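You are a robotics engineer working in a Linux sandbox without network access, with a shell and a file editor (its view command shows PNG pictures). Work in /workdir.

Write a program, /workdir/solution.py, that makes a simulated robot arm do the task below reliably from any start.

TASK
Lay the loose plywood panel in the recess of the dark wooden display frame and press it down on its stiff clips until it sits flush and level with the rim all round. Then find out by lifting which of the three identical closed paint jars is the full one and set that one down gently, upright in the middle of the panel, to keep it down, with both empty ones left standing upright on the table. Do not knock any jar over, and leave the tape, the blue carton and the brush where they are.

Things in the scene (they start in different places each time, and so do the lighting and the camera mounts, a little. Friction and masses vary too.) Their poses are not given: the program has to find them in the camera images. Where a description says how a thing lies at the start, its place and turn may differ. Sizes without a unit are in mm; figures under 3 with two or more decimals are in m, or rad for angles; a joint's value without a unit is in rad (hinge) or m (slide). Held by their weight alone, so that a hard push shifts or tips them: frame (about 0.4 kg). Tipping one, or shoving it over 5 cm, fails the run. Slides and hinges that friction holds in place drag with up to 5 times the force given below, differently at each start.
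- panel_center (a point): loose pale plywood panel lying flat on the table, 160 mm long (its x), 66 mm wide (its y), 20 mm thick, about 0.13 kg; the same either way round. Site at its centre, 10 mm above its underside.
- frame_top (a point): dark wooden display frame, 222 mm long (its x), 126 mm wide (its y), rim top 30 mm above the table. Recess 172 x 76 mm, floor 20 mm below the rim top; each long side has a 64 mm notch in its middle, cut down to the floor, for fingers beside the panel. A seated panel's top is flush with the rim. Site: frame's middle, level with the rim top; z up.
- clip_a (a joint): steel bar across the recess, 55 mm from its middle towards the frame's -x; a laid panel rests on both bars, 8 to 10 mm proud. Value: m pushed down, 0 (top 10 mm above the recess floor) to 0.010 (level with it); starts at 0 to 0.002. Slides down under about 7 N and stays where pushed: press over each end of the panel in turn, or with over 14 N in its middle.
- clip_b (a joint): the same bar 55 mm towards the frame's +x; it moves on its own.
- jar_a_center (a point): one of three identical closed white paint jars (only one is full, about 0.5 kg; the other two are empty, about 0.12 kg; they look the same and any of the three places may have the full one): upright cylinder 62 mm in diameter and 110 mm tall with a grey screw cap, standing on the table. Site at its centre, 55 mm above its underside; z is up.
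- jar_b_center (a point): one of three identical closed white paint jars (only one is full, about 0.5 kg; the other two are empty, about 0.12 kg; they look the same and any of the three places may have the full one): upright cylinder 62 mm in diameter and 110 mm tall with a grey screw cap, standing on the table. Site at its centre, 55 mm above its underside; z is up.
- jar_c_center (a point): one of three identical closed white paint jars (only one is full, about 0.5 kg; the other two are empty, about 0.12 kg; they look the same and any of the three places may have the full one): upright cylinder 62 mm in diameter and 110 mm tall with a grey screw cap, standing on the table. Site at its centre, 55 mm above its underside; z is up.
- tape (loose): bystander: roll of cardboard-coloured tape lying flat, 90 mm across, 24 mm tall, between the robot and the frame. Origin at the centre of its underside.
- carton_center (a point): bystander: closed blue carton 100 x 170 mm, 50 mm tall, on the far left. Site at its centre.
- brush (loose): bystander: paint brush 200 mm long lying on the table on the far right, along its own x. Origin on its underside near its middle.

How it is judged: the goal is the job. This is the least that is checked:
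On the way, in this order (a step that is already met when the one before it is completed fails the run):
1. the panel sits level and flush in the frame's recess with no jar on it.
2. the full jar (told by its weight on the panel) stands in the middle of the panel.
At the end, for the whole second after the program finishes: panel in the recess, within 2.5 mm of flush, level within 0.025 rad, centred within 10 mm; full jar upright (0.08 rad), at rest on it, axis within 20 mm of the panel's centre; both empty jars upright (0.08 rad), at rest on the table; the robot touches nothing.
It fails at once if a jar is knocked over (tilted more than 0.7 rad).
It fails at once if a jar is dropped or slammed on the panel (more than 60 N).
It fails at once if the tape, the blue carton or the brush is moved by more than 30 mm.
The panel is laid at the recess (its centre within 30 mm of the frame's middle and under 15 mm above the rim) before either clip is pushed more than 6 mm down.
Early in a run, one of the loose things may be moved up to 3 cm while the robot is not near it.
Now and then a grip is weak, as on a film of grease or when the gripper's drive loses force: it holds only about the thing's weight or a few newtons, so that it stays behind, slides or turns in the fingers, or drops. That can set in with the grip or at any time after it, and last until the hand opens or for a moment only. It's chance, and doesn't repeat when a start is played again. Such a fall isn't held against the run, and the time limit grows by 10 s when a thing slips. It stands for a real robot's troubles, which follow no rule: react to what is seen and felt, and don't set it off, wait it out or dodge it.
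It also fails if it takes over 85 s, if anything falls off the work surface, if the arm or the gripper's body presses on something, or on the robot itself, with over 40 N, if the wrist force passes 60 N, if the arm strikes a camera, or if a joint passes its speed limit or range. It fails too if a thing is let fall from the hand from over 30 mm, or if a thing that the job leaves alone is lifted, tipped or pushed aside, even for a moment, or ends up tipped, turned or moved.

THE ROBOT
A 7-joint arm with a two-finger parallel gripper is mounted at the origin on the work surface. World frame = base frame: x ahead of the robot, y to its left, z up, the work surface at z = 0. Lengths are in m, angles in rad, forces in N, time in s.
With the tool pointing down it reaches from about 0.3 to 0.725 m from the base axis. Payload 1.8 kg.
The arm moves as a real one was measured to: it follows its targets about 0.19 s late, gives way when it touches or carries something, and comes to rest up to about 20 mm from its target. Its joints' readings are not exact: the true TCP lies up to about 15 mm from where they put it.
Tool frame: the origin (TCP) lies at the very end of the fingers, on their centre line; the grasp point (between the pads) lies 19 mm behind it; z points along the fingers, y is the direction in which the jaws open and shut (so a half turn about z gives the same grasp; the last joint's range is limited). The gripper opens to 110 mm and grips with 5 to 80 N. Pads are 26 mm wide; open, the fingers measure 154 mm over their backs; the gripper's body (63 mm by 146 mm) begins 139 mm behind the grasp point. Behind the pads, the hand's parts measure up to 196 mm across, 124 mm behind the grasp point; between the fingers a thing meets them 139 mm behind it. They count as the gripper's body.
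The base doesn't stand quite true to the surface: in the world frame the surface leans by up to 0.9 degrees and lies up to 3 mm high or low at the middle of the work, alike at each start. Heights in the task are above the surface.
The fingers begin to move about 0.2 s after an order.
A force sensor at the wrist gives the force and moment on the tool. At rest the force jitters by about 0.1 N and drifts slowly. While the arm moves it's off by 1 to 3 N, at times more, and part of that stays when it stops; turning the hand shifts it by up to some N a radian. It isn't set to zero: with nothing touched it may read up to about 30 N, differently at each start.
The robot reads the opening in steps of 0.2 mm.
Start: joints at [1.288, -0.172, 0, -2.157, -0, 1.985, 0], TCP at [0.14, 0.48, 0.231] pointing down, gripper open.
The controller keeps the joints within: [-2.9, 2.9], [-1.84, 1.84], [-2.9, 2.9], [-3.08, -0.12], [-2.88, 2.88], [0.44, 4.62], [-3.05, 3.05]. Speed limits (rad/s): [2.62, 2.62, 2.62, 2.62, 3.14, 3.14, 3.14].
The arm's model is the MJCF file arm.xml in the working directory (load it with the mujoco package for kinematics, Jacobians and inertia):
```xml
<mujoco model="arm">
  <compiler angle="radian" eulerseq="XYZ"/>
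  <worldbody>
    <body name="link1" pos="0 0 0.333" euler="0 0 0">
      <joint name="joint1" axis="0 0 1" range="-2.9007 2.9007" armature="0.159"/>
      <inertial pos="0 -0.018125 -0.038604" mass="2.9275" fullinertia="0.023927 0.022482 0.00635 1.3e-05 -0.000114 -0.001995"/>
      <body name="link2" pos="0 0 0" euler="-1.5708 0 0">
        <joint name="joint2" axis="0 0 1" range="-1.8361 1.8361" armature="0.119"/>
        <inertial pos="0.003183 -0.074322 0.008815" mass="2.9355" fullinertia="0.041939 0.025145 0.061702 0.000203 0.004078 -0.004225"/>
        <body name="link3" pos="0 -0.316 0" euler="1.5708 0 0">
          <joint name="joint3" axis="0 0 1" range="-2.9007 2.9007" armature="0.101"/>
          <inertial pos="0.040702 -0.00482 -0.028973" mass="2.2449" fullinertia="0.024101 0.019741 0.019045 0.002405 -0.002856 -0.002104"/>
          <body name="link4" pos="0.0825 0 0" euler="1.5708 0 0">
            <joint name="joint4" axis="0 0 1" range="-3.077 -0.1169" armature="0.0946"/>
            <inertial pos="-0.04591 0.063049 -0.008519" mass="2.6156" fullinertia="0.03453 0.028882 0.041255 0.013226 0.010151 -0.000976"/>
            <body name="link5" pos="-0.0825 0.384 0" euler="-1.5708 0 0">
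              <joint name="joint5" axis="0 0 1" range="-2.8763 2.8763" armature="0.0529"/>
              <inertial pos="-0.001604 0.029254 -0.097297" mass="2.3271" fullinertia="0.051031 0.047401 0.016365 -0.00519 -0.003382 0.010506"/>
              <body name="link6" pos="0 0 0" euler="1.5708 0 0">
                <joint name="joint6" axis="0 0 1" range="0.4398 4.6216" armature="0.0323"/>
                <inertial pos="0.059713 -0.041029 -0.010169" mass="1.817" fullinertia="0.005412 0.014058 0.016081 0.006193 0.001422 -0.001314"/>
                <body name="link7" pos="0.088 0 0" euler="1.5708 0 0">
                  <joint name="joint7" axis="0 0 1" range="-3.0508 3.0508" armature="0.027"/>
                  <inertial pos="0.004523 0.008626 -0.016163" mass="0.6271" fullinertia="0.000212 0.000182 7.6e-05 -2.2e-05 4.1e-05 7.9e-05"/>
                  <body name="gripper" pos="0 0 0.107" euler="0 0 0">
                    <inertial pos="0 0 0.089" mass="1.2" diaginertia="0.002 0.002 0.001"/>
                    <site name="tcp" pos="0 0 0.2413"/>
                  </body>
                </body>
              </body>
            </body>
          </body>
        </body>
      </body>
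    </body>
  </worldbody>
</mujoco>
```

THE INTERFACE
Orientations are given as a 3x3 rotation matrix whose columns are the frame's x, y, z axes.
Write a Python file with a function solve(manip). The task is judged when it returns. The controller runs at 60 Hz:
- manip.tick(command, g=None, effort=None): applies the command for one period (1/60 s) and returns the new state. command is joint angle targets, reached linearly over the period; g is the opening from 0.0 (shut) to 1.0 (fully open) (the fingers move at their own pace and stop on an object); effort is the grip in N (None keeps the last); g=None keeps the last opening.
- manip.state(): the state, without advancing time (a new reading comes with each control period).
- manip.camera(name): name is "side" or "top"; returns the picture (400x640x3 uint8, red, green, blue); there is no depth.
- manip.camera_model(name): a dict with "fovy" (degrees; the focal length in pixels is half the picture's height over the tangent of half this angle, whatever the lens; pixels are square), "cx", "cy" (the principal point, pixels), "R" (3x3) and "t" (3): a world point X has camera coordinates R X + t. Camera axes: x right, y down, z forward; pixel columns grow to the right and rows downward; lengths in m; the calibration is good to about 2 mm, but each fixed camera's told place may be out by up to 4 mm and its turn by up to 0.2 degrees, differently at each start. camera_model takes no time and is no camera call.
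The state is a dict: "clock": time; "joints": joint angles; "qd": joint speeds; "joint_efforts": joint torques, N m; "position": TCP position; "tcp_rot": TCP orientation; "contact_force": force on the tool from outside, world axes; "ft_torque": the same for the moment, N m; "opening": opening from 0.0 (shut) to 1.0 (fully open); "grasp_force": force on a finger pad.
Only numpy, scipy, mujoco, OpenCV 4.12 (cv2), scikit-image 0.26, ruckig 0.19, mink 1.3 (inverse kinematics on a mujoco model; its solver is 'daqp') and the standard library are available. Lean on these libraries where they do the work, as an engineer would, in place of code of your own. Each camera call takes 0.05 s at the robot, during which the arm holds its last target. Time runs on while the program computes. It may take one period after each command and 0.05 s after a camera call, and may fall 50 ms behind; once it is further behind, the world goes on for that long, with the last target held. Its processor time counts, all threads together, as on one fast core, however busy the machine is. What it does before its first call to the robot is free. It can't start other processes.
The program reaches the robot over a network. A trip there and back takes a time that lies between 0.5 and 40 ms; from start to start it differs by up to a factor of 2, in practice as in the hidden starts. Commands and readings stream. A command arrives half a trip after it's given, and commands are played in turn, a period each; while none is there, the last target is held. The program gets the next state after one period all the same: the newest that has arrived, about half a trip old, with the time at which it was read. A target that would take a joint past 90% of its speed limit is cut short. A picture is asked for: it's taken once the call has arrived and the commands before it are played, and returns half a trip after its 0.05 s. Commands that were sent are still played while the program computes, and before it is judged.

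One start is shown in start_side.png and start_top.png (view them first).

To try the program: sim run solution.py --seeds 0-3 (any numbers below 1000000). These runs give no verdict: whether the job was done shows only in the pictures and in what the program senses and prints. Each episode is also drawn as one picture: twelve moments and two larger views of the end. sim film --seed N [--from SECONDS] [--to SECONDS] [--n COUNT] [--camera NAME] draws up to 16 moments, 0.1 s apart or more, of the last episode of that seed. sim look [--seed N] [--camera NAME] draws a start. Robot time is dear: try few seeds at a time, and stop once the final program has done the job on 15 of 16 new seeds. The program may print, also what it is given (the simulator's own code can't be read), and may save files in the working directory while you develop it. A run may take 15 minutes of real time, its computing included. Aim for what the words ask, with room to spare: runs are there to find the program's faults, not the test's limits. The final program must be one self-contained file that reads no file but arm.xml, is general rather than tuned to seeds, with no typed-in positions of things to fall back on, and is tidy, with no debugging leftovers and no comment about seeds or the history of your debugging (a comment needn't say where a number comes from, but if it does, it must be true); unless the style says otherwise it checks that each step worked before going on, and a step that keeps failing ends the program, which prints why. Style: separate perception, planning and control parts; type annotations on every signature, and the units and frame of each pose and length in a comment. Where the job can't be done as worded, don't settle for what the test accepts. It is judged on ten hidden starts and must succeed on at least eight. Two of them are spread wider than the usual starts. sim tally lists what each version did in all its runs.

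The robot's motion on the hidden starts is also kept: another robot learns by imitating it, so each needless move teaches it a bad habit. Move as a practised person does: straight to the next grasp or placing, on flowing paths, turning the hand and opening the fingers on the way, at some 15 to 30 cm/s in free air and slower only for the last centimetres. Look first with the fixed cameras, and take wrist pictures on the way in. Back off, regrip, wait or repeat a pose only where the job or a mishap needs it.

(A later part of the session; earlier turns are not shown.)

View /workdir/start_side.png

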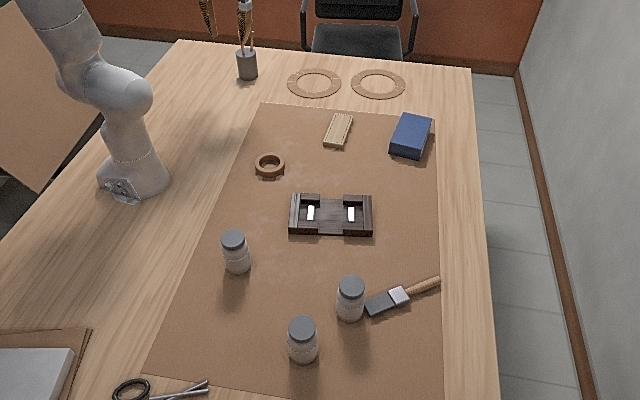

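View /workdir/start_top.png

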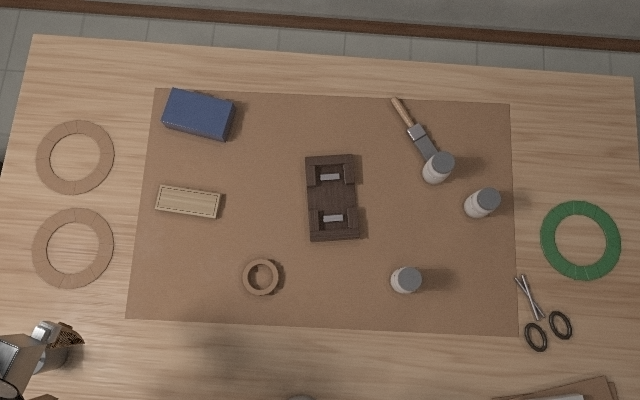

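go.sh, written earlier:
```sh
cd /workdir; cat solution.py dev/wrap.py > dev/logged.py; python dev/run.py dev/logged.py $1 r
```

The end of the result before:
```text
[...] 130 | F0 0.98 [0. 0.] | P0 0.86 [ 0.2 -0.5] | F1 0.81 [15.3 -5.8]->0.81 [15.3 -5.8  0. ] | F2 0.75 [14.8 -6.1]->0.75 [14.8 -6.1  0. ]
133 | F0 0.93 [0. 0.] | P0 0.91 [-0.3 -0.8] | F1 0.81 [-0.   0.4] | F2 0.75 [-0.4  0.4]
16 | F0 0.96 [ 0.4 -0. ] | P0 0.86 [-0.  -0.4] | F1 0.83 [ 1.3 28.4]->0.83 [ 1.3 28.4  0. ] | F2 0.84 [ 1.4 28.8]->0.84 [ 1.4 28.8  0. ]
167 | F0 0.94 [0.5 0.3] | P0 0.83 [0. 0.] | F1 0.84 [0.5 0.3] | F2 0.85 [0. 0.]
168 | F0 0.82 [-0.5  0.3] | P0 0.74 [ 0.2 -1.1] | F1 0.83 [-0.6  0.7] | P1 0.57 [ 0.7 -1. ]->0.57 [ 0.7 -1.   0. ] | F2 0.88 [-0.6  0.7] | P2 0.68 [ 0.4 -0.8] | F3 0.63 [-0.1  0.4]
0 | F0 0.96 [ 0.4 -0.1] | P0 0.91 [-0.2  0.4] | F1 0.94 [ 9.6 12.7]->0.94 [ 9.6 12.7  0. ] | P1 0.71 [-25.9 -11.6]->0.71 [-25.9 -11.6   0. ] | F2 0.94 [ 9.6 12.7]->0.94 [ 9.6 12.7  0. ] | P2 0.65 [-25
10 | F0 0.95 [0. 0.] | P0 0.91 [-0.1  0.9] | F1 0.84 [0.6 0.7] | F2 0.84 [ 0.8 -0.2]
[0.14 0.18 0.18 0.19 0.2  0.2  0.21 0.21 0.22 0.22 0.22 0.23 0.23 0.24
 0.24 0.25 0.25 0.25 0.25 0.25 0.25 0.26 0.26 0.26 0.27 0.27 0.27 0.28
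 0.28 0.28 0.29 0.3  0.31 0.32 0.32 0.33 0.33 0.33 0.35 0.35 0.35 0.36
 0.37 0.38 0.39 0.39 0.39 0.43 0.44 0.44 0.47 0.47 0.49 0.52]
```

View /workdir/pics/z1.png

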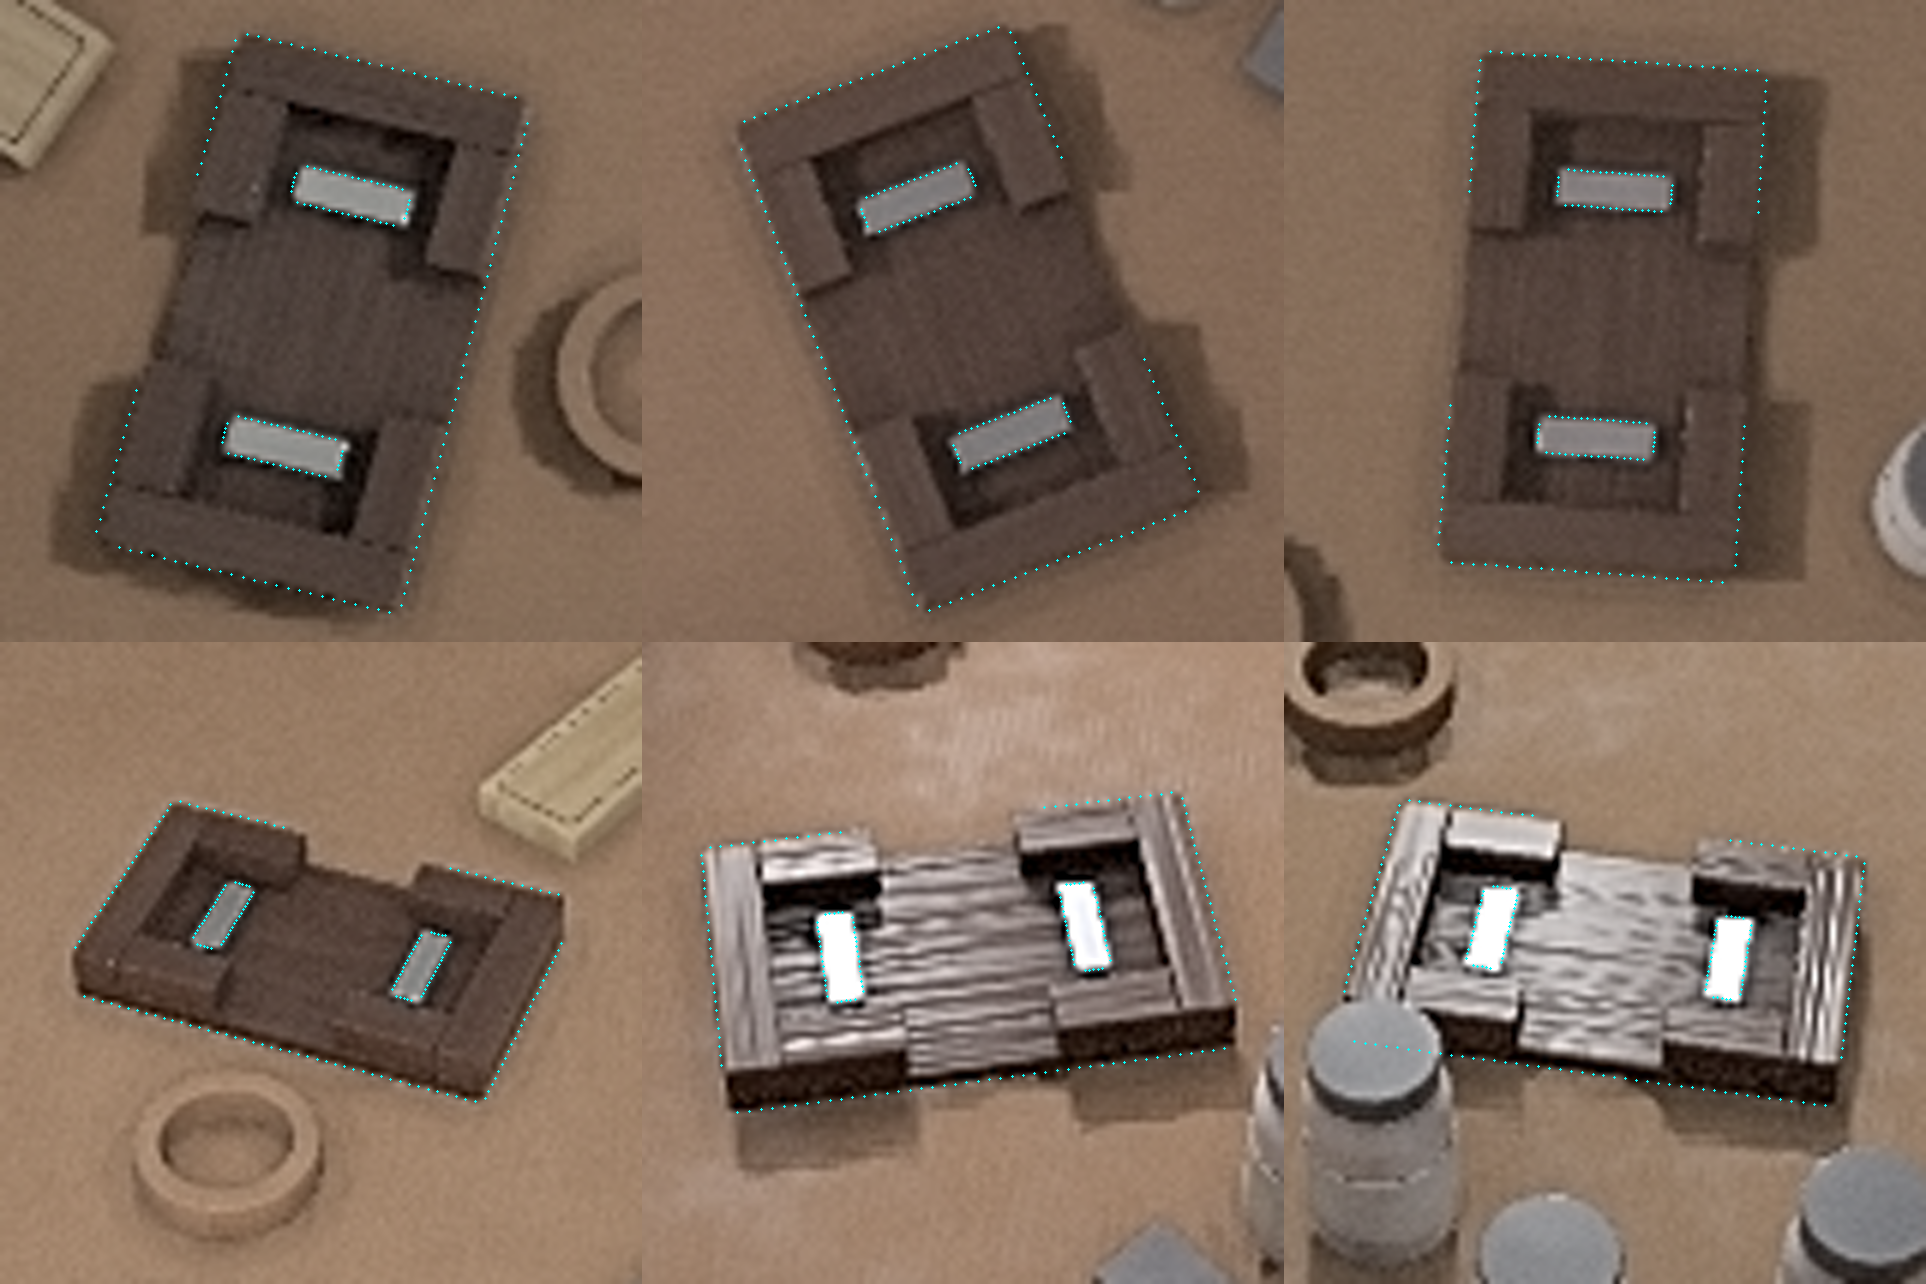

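```bash
cd /workdir && wc -l solution.py && sed -n 1,480p solution.py
```

```bash
cd /workdir && sed -n 481,900p solution.py
```

```bash
cd /workdir && sed -n 901,1400p solution.py; cat dev/go.sh; ls dev
```

```text
1451 solution.py
"""Seat a plywood panel in its frame and weigh it down with the full one of three paint jars.

Parts: perception (outline models fitted to the pictures), planning (strokes, grasps, routes),
control (servo model, hand calibration, guarded moves) and the job that strings them together.

Units are m, rad, N and s. Unless a comment says otherwise, poses are in the TABLE frame: the
robot's base frame, tilted and raised a little so that z = 0 is the work surface.
  body pose: (x, y, z, yaw, pitch, roll) of the middle of a thing's underside
  hand pose: (x, y, z, yaw) of the TCP, fingers pointing down; the jaws shut across the yaw
"""
from __future__ import annotations

import copy
import itertools
import math
from collections import deque
from dataclasses import dataclass, replace
from functools import partial
from typing import Any, Callable, Optional, Sequence

import cv2
import mink
import mujoco
import numpy as np
import ruckig
from scipy.ndimage import maximum_filter1d
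from scipy.spatial.transform import Rotation

Array = np.ndarray
cv2.setNumThreads(1)

# Sizes in m, along each thing's own axes; heights are above its underside.
PANEL = np.array([0.160, 0.066, 0.020])
PANEL_LINE = np.array([0.147, 0.053])  # the dark rectangle drawn on the panel's top
FRAME = np.array([0.222, 0.126, 0.030])
RECESS = np.array([0.172, 0.076])
FLOOR_Z = 0.010
NOTCH = 0.064
CLIP = np.array([0.016, 0.050])
CLIP_X = 0.055
CLIP_Z = 0.019
JAR_RADIUS = 0.031
JAR_HEIGHT = 0.110
CAP_RADIUS = 0.027
CAP_Z = 0.098
MAX_GAP = 0.110
# Finger cross-sections in m: height above the tip, half width, thickness.
FINGER = np.array([[0.000, 0.010, 0.001], [0.025, 0.012, 0.013],
                   [0.050, 0.013, 0.023], [0.110, 0.013, 0.038]])
HOLDER = np.array([0.118, 0.016, 0.040])  # the same for the lower end of a finger's metal holder
# The table frame in the base frame: the lean is the same at every start and was measured with
# the cameras.
TABLE_AXES = Rotation.from_rotvec([0.0033, -0.0103, 0.0]).as_matrix()
TABLE_ORIGIN = np.array([0.0, 0.0, -0.0071])


class Mishap(Exception):
    """A step did not work; it may be tried again."""


class Failure(Exception):
    """The job cannot be finished."""


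def rot_z(yaw: float) -> Array:
    c, s = math.cos(yaw), math.sin(yaw)
    return np.array([[c, -s, 0.0], [s, c, 0.0], [0.0, 0.0, 1.0]])


def wrap(angle: float, period: float) -> float:
    return (angle + period / 2) % period - period / 2


def body_rotation(pose: Array) -> Array:
    return Rotation.from_euler("ZYX", pose[3:]).as_matrix()


def placed(pose: Array, points: Array) -> Array:
    """Points given in a body's own frame, in the table frame."""
    return points @ body_rotation(pose).T + pose[:3]


# ======================================================================================
# Perception
# ======================================================================================

SEARCH_AREA = (0.22, 0.86, -0.62, 0.62)  # x and y limits of the table within reach, m
NUDGE = 0.036  # m within which to look for a thing that may have been moved
LUMA, WARMTH, BLUE = range(3)  # picture channels in which edges are sought
EDGE_CONTRAST = np.array([14.0, 4.0, 16.0])  # grey levels that make a clear edge in each
# How far a fit may move a body pose (standard deviations, m and rad); 0 holds that coordinate.
SLIDES = np.array([0.03, 0.03, 0, 0, 0, 0])
SLIDES_AND_TURNS = np.array([0.03, 0.03, 0, 0.2, 0, 0])
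SWINGS_IN_HAND = np.array([0.03, 0.03, 0, 0, 0.1, 0])
STAYS = np.array([0.0003, 0.0003, 0, 0, 0, 0])
TUMBLES = np.array([0.03, 0.03, 0.03, 0.2, 0.2, 0.2])
CAMERA_ERROR = np.full(6, 0.002)  # the same for a camera's told place and turn


@dataclass(frozen=True)
class Camera:
    """Pinhole camera: a point X has camera coordinates rot X + shift (m)."""

    rot: Array
    shift: Array
    focal: float  # pixels
    centre: Array  # pixels

    @staticmethod
    def from_model(model: dict[str, Any], rows: int) -> Camera:
        """The camera as the robot tells it, for points in the table frame."""
        focal = rows / 2 / math.tan(math.radians(model["fovy"]) / 2)
        return Camera(np.asarray(model["R"]), np.asarray(model["t"]), focal,
                      np.array([model["cx"], model["cy"]])).reframed(TABLE_AXES, TABLE_ORIGIN)

    @property
    def eye(self) -> Array:
        return -self.rot.T @ self.shift

    def project(self, points: Array) -> Array:
        local = points @ self.rot.T + self.shift
        return self.focal * local[..., :2] / local[..., 2:] + self.centre

    def nudged(self, error: Array) -> Camera:
        """The camera moved (m) and turned (rad) a little along its own axes."""
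        turn = Rotation.from_rotvec(error[3:]).as_matrix()
        return replace(self, rot=turn @ self.rot, shift=turn @ self.shift + error[:3])

    def reframed(self, rot: Array, origin: Array) -> Camera:
        """The camera for points given in the frame with these axes and this origin."""
        return replace(self, rot=self.rot @ rot, shift=self.rot @ origin + self.shift)

    def for_body(self, pose: Array) -> Camera:
        return self.reframed(body_rotation(pose), pose[:3])


class Picture:
    """A camera picture, with a mask of the pixels that nothing known hides."""

    def __init__(self, camera: Camera, rgb: Array) -> None:
        self.camera = camera
        self.rgb = rgb.astype(np.float32)
        red, _, blue = cv2.split(self.rgb)
        self.channels = (cv2.cvtColor(self.rgb, cv2.COLOR_RGB2GRAY), red - blue, blue)
        self.clear = np.ones(rgb.shape[:2], np.uint8)

    def with_camera(self, camera: Camera) -> Picture:
        adjusted = copy.copy(self)
        adjusted.camera = camera
        return adjusted

    def without(self, solids: Sequence[Array]) -> Picture:
        """The picture with convex solids (corner points, m) masked out."""
        masked = copy.copy(self)
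        masked.clear = self.clear.copy()
        for solid in solids:
            hull = cv2.convexHull(self.camera.project(solid).round().astype(np.int32))
            cv2.fillConvexPoly(masked.clear, hull, 0)
            cv2.polylines(masked.clear, [hull], True, 0, 2)
        return masked

    def is_clear(self, pixels: Array) -> Array:
        return cv2.remap(self.clear, pixels.astype(np.float32), None, cv2.INTER_NEAREST)

    def plan_view(self, height: float, cell: float) -> Array:
        """Log colours on the plane z = height, on a grid over SEARCH_AREA (cell in m).
        What the picture does not cover is grey."""
        x0, x1, y0, y1 = SEARCH_AREA
        cam = self.camera
        lens = np.array([[cam.focal, 0, cam.centre[0]], [0, cam.focal, cam.centre[1]], [0, 0, 1]])
        warp = lens @ np.c_[cam.rot[:, :2] * cell, cam.rot @ [x0, y0, height] + cam.shift]
        size = (round((x1 - x0) / cell), round((y1 - y0) / cell))
        plan = cv2.warpPerspective(self.rgb, warp, size, borderValue=(128, 128, 128),
                                   flags=cv2.INTER_LINEAR | cv2.WARP_INVERSE_MAP)
        return np.log(plan + 4.0)


# ---- Coarse search over the whole table


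def peak_poses(score: Array, yaws: Array, cell: float, count: int) -> list[Array]:
    """Body poses on the table at the highest well-separated cells of a plan-view score."""
    poses = []
    for _ in range(count):
        col, row = cv2.minMaxLoc(score)[3]
        poses.append(np.array([SEARCH_AREA[0] + col * cell, SEARCH_AREA[2] + row * cell, 0, yaws[row, col], 0, 0]))
        cv2.circle(score, (col, row), round(0.06 / cell), float(score.min()), -1)
    return poses


def box_depth(x: Array, y: Array, size: Array) -> Array:
    """How far (m) points lie inside a box centred on the origin."""
    return np.minimum(size[0] / 2 - abs(x), size[1] / 2 - abs(y))


def box_contrast(x: Array, y: Array, size: Array, border: float, cell: float) -> Array:
    """Filter kernel: the mean inside a box less the mean over a border around it (m)."""
    depth = box_depth(x, y, size)
    inner = np.clip(depth / cell + 0.5, 0, 1)
    ring = np.clip((depth + border) / cell + 0.5, 0, 1) - inner
    return inner / inner.sum() - ring / ring.sum()


def match_pattern(plan: Array, pattern: Callable[[Array, Array], Array], radius: float, cell: float,
                  count: int) -> list[Array]:
    """Body poses at which a pattern that is the same either way round fits a plan view best."""
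    half = round(radius / cell)
    gx, gy = np.meshgrid(*[np.arange(-half, half + 1) * cell] * 2)
    yaws = np.linspace(-math.pi / 2, math.pi / 2, 36, endpoint=False)
    scores = np.array([cv2.filter2D(plan, -1, pattern(gx * c + gy * s, gy * c - gx * s).astype(np.float32))
                       for c, s in zip(np.cos(yaws), np.sin(yaws))])
    return peak_poses(scores.max(axis=0), yaws[scores.argmax(axis=0)], cell, count)


def detect_frame(top: Picture) -> list[Array]:
    """The frame is a dark box that holds two bright bars."""
    cell = 0.006

    def pattern(x: Array, y: Array) -> Array:
        return (box_contrast(abs(x) - CLIP_X, y, CLIP, 0.012, cell)
                - box_contrast(x, y, FRAME, 0.015, cell))

    return match_pattern(top.plan_view(CLIP_Z, cell).max(axis=2), pattern, 0.15, cell, 2)


def detect_panel(top: Picture) -> list[Array]:
    """The panel may be coloured like the mat, but always shows a light margin between a thin
    dark line and its darker surroundings."""
    cell = 0.0035
    green = top.plan_view(PANEL[2], cell)[..., 1]
    detail = np.tanh((green - cv2.GaussianBlur(green, (0, 0), 1.5)) / 0.05)

    def pattern(x: Array, y: Array) -> Array:
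        drawn = np.exp(-(box_depth(x, y, PANEL_LINE) / 0.003) ** 2)
        look = np.clip(box_depth(x, y, PANEL) / cell + 0.5, 0, 1) - drawn
        return look - cv2.GaussianBlur(look, (0, 0), 1.5)

    return match_pattern(detail, pattern, 0.10, cell, 4)


def detect_jars(pictures: Sequence[Picture], count: int) -> list[Array]:
    """Likely jar poses: places that look grey from foot to cap in every picture."""
    cell = 0.004
    disc = cv2.getStructuringElement(cv2.MORPH_ELLIPSE, (13, 13)).astype(np.float32)
    fills = []
    for picture, height in itertools.product(pictures, (0.005, JAR_HEIGHT / 2, JAR_HEIGHT)):
        red, green, blue = cv2.split(picture.plan_view(height, cell))
        warmth = (red - blue) / np.median(red - blue)
        grey = np.clip((0.9 - warmth) / 0.4, 0, 1) * (warmth > -0.45) * (green < np.maximum(red, blue) + 0.06)
        fills.append(cv2.filter2D(grey, -1, disc / disc.sum()))
    score = np.min(fills, axis=0) + np.mean(fills, axis=0)
    return peak_poses(score, np.zeros_like(score), cell, count)


# ---- Outline models


@dataclass(frozen=True)
class Outline:
    """Edge samples in a body's own frame (m). Walking along a tangent as the camera sees it,
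    the sample's channel is higher on the left."""

    points: Array
    tangents: Array
    channels: Array

    @staticmethod
    def join(parts: Sequence[Outline]) -> Outline:
        return Outline(*map(np.concatenate, zip(*(vars(part).values() for part in parts))))

    def where(self, keep: Array) -> Outline:
        return Outline(self.points[keep], self.tangents[keep], self.channels[keep])


Shape = Callable[[Camera], Outline]  # what a camera, given in the body's own frame, sees of it


def line(start: Array, end: Array, channel: int, step: float) -> Outline:
    length = float(np.linalg.norm(end - start))
    count = max(2, int(length / step))
    tangent = (end - start) / length
    along = np.linspace(0.004, length - 0.004, count)[:, None]
    return Outline(start + along * tangent, np.tile(tangent, (count, 1)), np.full(count, channel))


def arc(radius: float, z: float, middle: float, half_angle: float, channel: int) -> Outline:
    """Part of a level circle about the z axis, with the channel higher outside."""
    angle = middle + np.linspace(-half_angle, half_angle, int(2 * half_angle * radius / 0.004))
    cos, sin, one = np.cos(angle), np.sin(angle), np.ones(len(angle), int)
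    return Outline(np.c_[radius * cos, radius * sin, z * one], np.c_[sin, -cos, 0 * one], channel * one)


def box_sides(size: Array, x: float, z: float) -> list[tuple[Array, Array]]:
    """Sides of a level rectangle centred on (x, 0, z), anticlockwise from above."""
    signs = np.array([[1, -1, 0], [1, 1, 0], [-1, 1, 0], [-1, -1, 0]])
    corners = signs * [size[0] / 2, size[1] / 2, 0] + [x, 0, z]
    return list(zip(corners, np.roll(corners, -1, axis=0)))


def faces(a: Array, b: Array, camera: Camera) -> bool:
    """Whether the upright face through one of those sides is turned towards the camera."""
    return bool(np.cross(b - a, camera.eye - a)[2] < 0)


def panel_shape(_: Camera) -> Outline:
    return Outline.join([line(a, b, LUMA, 0.004) for a, b in box_sides(PANEL, 0.0, PANEL[2])])


def raised_panel_shape(camera: Camera) -> Outline:
    """Over the dark frame, a slanting view also shows the lower edges of the nearer sides."""
    slanting = camera.eye[2] < 2 * np.linalg.norm(camera.eye[:2])
    lower = [line(a, b, LUMA, 0.004) for a, b in box_sides(PANEL, 0.0, 0.0) if slanting and faces(a, b, camera)]
    return Outline.join([panel_shape(camera)] + lower)


def frame_shape(camera: Camera) -> Outline:
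    """The frame's silhouette and its two clips."""
    parts = [line(a, b, LUMA, 0.003) for x in (-CLIP_X, CLIP_X) for a, b in box_sides(CLIP, x, CLIP_Z)]
    up = np.array([0, 0, FRAME[2]])
    for a, b in box_sides(FRAME, 0.0, 0.0):
        if faces(a, b, camera):
            parts.append(line(b, a, LUMA, 0.005))
        else:
            rim = line(b + up, a + up, LUMA, 0.005)
            parts.append(rim.where(abs(rim.points[:, 0]) > NOTCH / 2 + 0.012))
    return Outline.join(parts)


def jar_shape(camera: Camera) -> Outline:
    """The jar's silhouette and the lower rim of its cap."""
    near = math.atan2(camera.eye[1], camera.eye[0])
    side = rot_z(near) @ [0, JAR_RADIUS, 0]
    foot, shoulder = np.array([0, 0, 0.005]), np.array([0, 0, 0.080])
    return Outline.join([arc(CAP_RADIUS, JAR_HEIGHT, near + math.pi, 1.25, WARMTH),
                         arc(CAP_RADIUS, CAP_Z, near, 1.2, LUMA),
                         arc(JAR_RADIUS, 0.002, near, 1.3, WARMTH),
                         line(shoulder + side, foot + side, WARMTH, 0.007),
                         line(foot - side, shoulder - side, WARMTH, 0.007)])


def hand_solids(gap: float) -> list[Array]:
    """Corners (m from the TCP, z up, jaws along y) of both fingers, both holders and the body."""
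    def finger(side: int, sections: Array) -> Array:
        return np.array([[sign * width, side * (gap / 2 + back * thickness), height]
                         for height, width, thickness in sections for sign in (-1, 1) for back in (0, 1)])

    holder = np.array([HOLDER, HOLDER + [0.05, 0, 0]])
    body = np.array(list(itertools.product((-0.032, 0.032), (-0.075, 0.075), (0.158, 0.40))))
    return [finger(side, part) for part in (FINGER, holder) for side in (-1, 1)] + [body]


def finger_shape(gap: float, camera: Camera) -> Outline:
    """The silhouettes of the orange fingers and the line where the nearer one meets its holder."""
    solids = hand_solids(gap)
    flat = [camera.project(solid).astype(np.float32) for solid in solids]
    hulls = [cv2.convexHull(points) for points in flat]
    parts = []
    for k in range(2):
        ring = solids[k][cv2.convexHull(flat[k], clockwise=True, returnPoints=False).ravel()]
        edges = Outline.join([line(b, a, BLUE, 0.004) for a, b in zip(ring, np.roll(ring, -1, axis=0))
                              if min(a[2], b[2]) < FINGER[-1, 0] and np.linalg.norm(a - b) > 0.008])
        seen = [all(cv2.pointPolygonTest(hull, tuple(pixel), True) < -1 for hull in hulls[:k] + hulls[k + 1:])
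                for pixel in camera.project(edges.points)]
        parts.append(edges.where(np.array(seen)))
    if abs(camera.eye[1]) > 0.6 * abs(camera.eye[0]):
        side = np.sign(camera.eye[1])
        corner = np.array([side * FINGER[-1, 1], side * (gap / 2 + HOLDER[2]), HOLDER[0]])
        parts.append(line(corner, corner * [-1, 1, 1], BLUE, 0.0015))
    return Outline.join(parts)


def jar_solid(pose: Array) -> Array:
    ring = arc(JAR_RADIUS, 0.0, 0.0, math.pi, LUMA).points[::3] + pose[:3]
    return np.vstack([ring, ring + [0, 0, JAR_HEIGHT]])


def panel_solid(pose: Array) -> Array:
    return placed(pose, np.array([a for z in (0.0, PANEL[2]) for a, _ in box_sides(PANEL, 0.0, z)]))


# ---- Fitting outlines to pictures


@dataclass(frozen=True)
class Fit:
    value: Array
    support: float  # 0 to 1: how well the picture bears the value out


@dataclass(frozen=True)
class Sighting:
    """One outline in one picture; camera(values) is the camera in the body's own frame."""

    picture: Picture
    outline: Outline
    camera: Callable[[Array], Camera]

    def pixels_and_normals(self, values: Array) -> tuple[Array, Array]:
        camera = self.camera(values)
        pixels = camera.project(self.outline.points)
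        along = camera.project(self.outline.points + 1e-4 * self.outline.tangents) - pixels
        return pixels, along[:, ::-1] * [1, -1] / np.linalg.norm(along, axis=1, keepdims=True)

    def jacobian(self, values: Array, free: Array) -> Array:
        """Pixels of motion across each edge sample per unit of each free value."""
        pixels, normals = self.pixels_and_normals(values)
        moved = [self.camera(values + 1e-5 * unit).project(self.outline.points) - pixels
                 for unit in np.eye(len(values))[free]]
        return np.einsum("kni,ni->nk", np.array(moved), normals) / 1e-5

    def strength(self, pixels: Array, normals: Array) -> Array:
        """Edge strength (1 is clear) at trial pixels, one row of them per sample."""
        step = np.zeros(pixels.shape[:2], np.float32)
        for channel in np.unique(self.outline.channels):
            rows = self.outline.channels == channel
            for sign in (-1, 1):
                at = (pixels[rows] + sign * 0.7 * normals[rows, None]).astype(np.float32)
                step[rows] += sign * cv2.remap(self.picture.channels[channel], at, None, cv2.INTER_CUBIC,
                                               borderMode=cv2.BORDER_REPLICATE)
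        return step * self.picture.is_clear(pixels) / EDGE_CONTRAST[self.outline.channels, None]

    def best_shift(self, values: Array, reach: int) -> Array:
        """The whole-pixel shift of the outline that puts most of it on edges."""
        pixels, normals = self.pixels_and_normals(values)
        shifts = np.array(list(itertools.product(range(-reach, reach + 1), repeat=2)))
        strength = self.strength(pixels[:, None] + shifts, normals)
        return shifts[np.tanh(np.maximum(strength, -0.3) / 2).sum(axis=0).argmax()]

    def match(self, values: Array, shift: Array, reach: float) -> Array:
        """Per sample: distance to the nearest clear edge (pixels), trust in it, visibility."""
        pixels, normals = self.pixels_and_normals(values)
        offsets = np.arange(-reach, reach + 0.01, 0.25)
        strength = self.strength((pixels + shift)[:, None] + offsets[:, None] * normals[:, None], normals)
        is_peak = strength >= maximum_filter1d(strength, 5, axis=1)
        peak = np.where(is_peak, np.tanh(strength) - 0.15 * abs(offsets), -9).argmax(axis=1)
        inner = np.clip(peak, 2, len(offsets) - 3)
        a, b, c = (strength[np.arange(len(pixels)), inner + k] for k in (-2, 0, 2))
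        fraction = np.clip(0.25 * (c - a) / np.maximum(2 * b - a - c, 1e-6), -0.3, 0.3)
        visible = self.picture.is_clear((pixels + shift)[:, None])[:, 0]
        return np.array([offsets[inner] + fraction + normals @ shift,
                         np.clip(b, 0, 1) * (peak == inner) * visible, visible])


def fit_edges(sightings: Sequence[Sighting], start: Array, spread: Array, search: int) -> Fit:
    """Robust Gauss-Newton fit, after a search over whole-pixel shifts of up to `search`."""
    values, free = start.astype(float), spread > 0
    prior = spread[free] ** -2.0
    shifts = [sighting.best_shift(values, search) for sighting in sightings]
    rows = np.vstack([sighting.jacobian(values, free) for sighting in sightings])
    for reach in (2.5, 2.0, 1.75, 1.75):
        offset, trust, visible = np.hstack([s.match(values, shift, reach) for s, shift in zip(sightings, shifts)])
        weight = trust
        for _ in range(4):
            step = np.linalg.solve(rows.T * weight @ rows + np.diag(prior),
                                   rows.T @ (weight * offset) + prior * (start - values)[free])
            miss = offset - rows @ step
            weight = trust / (1 + (miss / 0.5) ** 2)
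        values[free] += step
        shifts = [np.zeros(2)] * len(sightings)
    return Fit(values, float(trust @ (abs(miss) < 0.9) / max(visible.sum(), 0.4 * len(visible))))


def locate(pictures: Sequence[Picture], shape: Shape, pose: Array, spread: Array, reach: float,
           turns: Sequence[float] = (0.0,)) -> Fit:
    """Fit a body that lies within `reach` (m) of a pose, trying each of some extra turns (rad)."""
    camera = pictures[0].camera
    search = math.ceil(reach * camera.focal / np.linalg.norm(camera.eye - pose[:3]))
    fits = []
    for turn in turns:
        start = pose + [0, 0, 0, turn, 0, 0]
        sightings = [Sighting(p, shape(p.camera.for_body(start)), p.camera.for_body) for p in pictures]
        fits.append(fit_edges(sightings, start, spread, search))
        if fits[-1].support > 0.9:
            break
    return max(fits, key=lambda fit: fit.support)


# ---- Following things from one picture to the next
```

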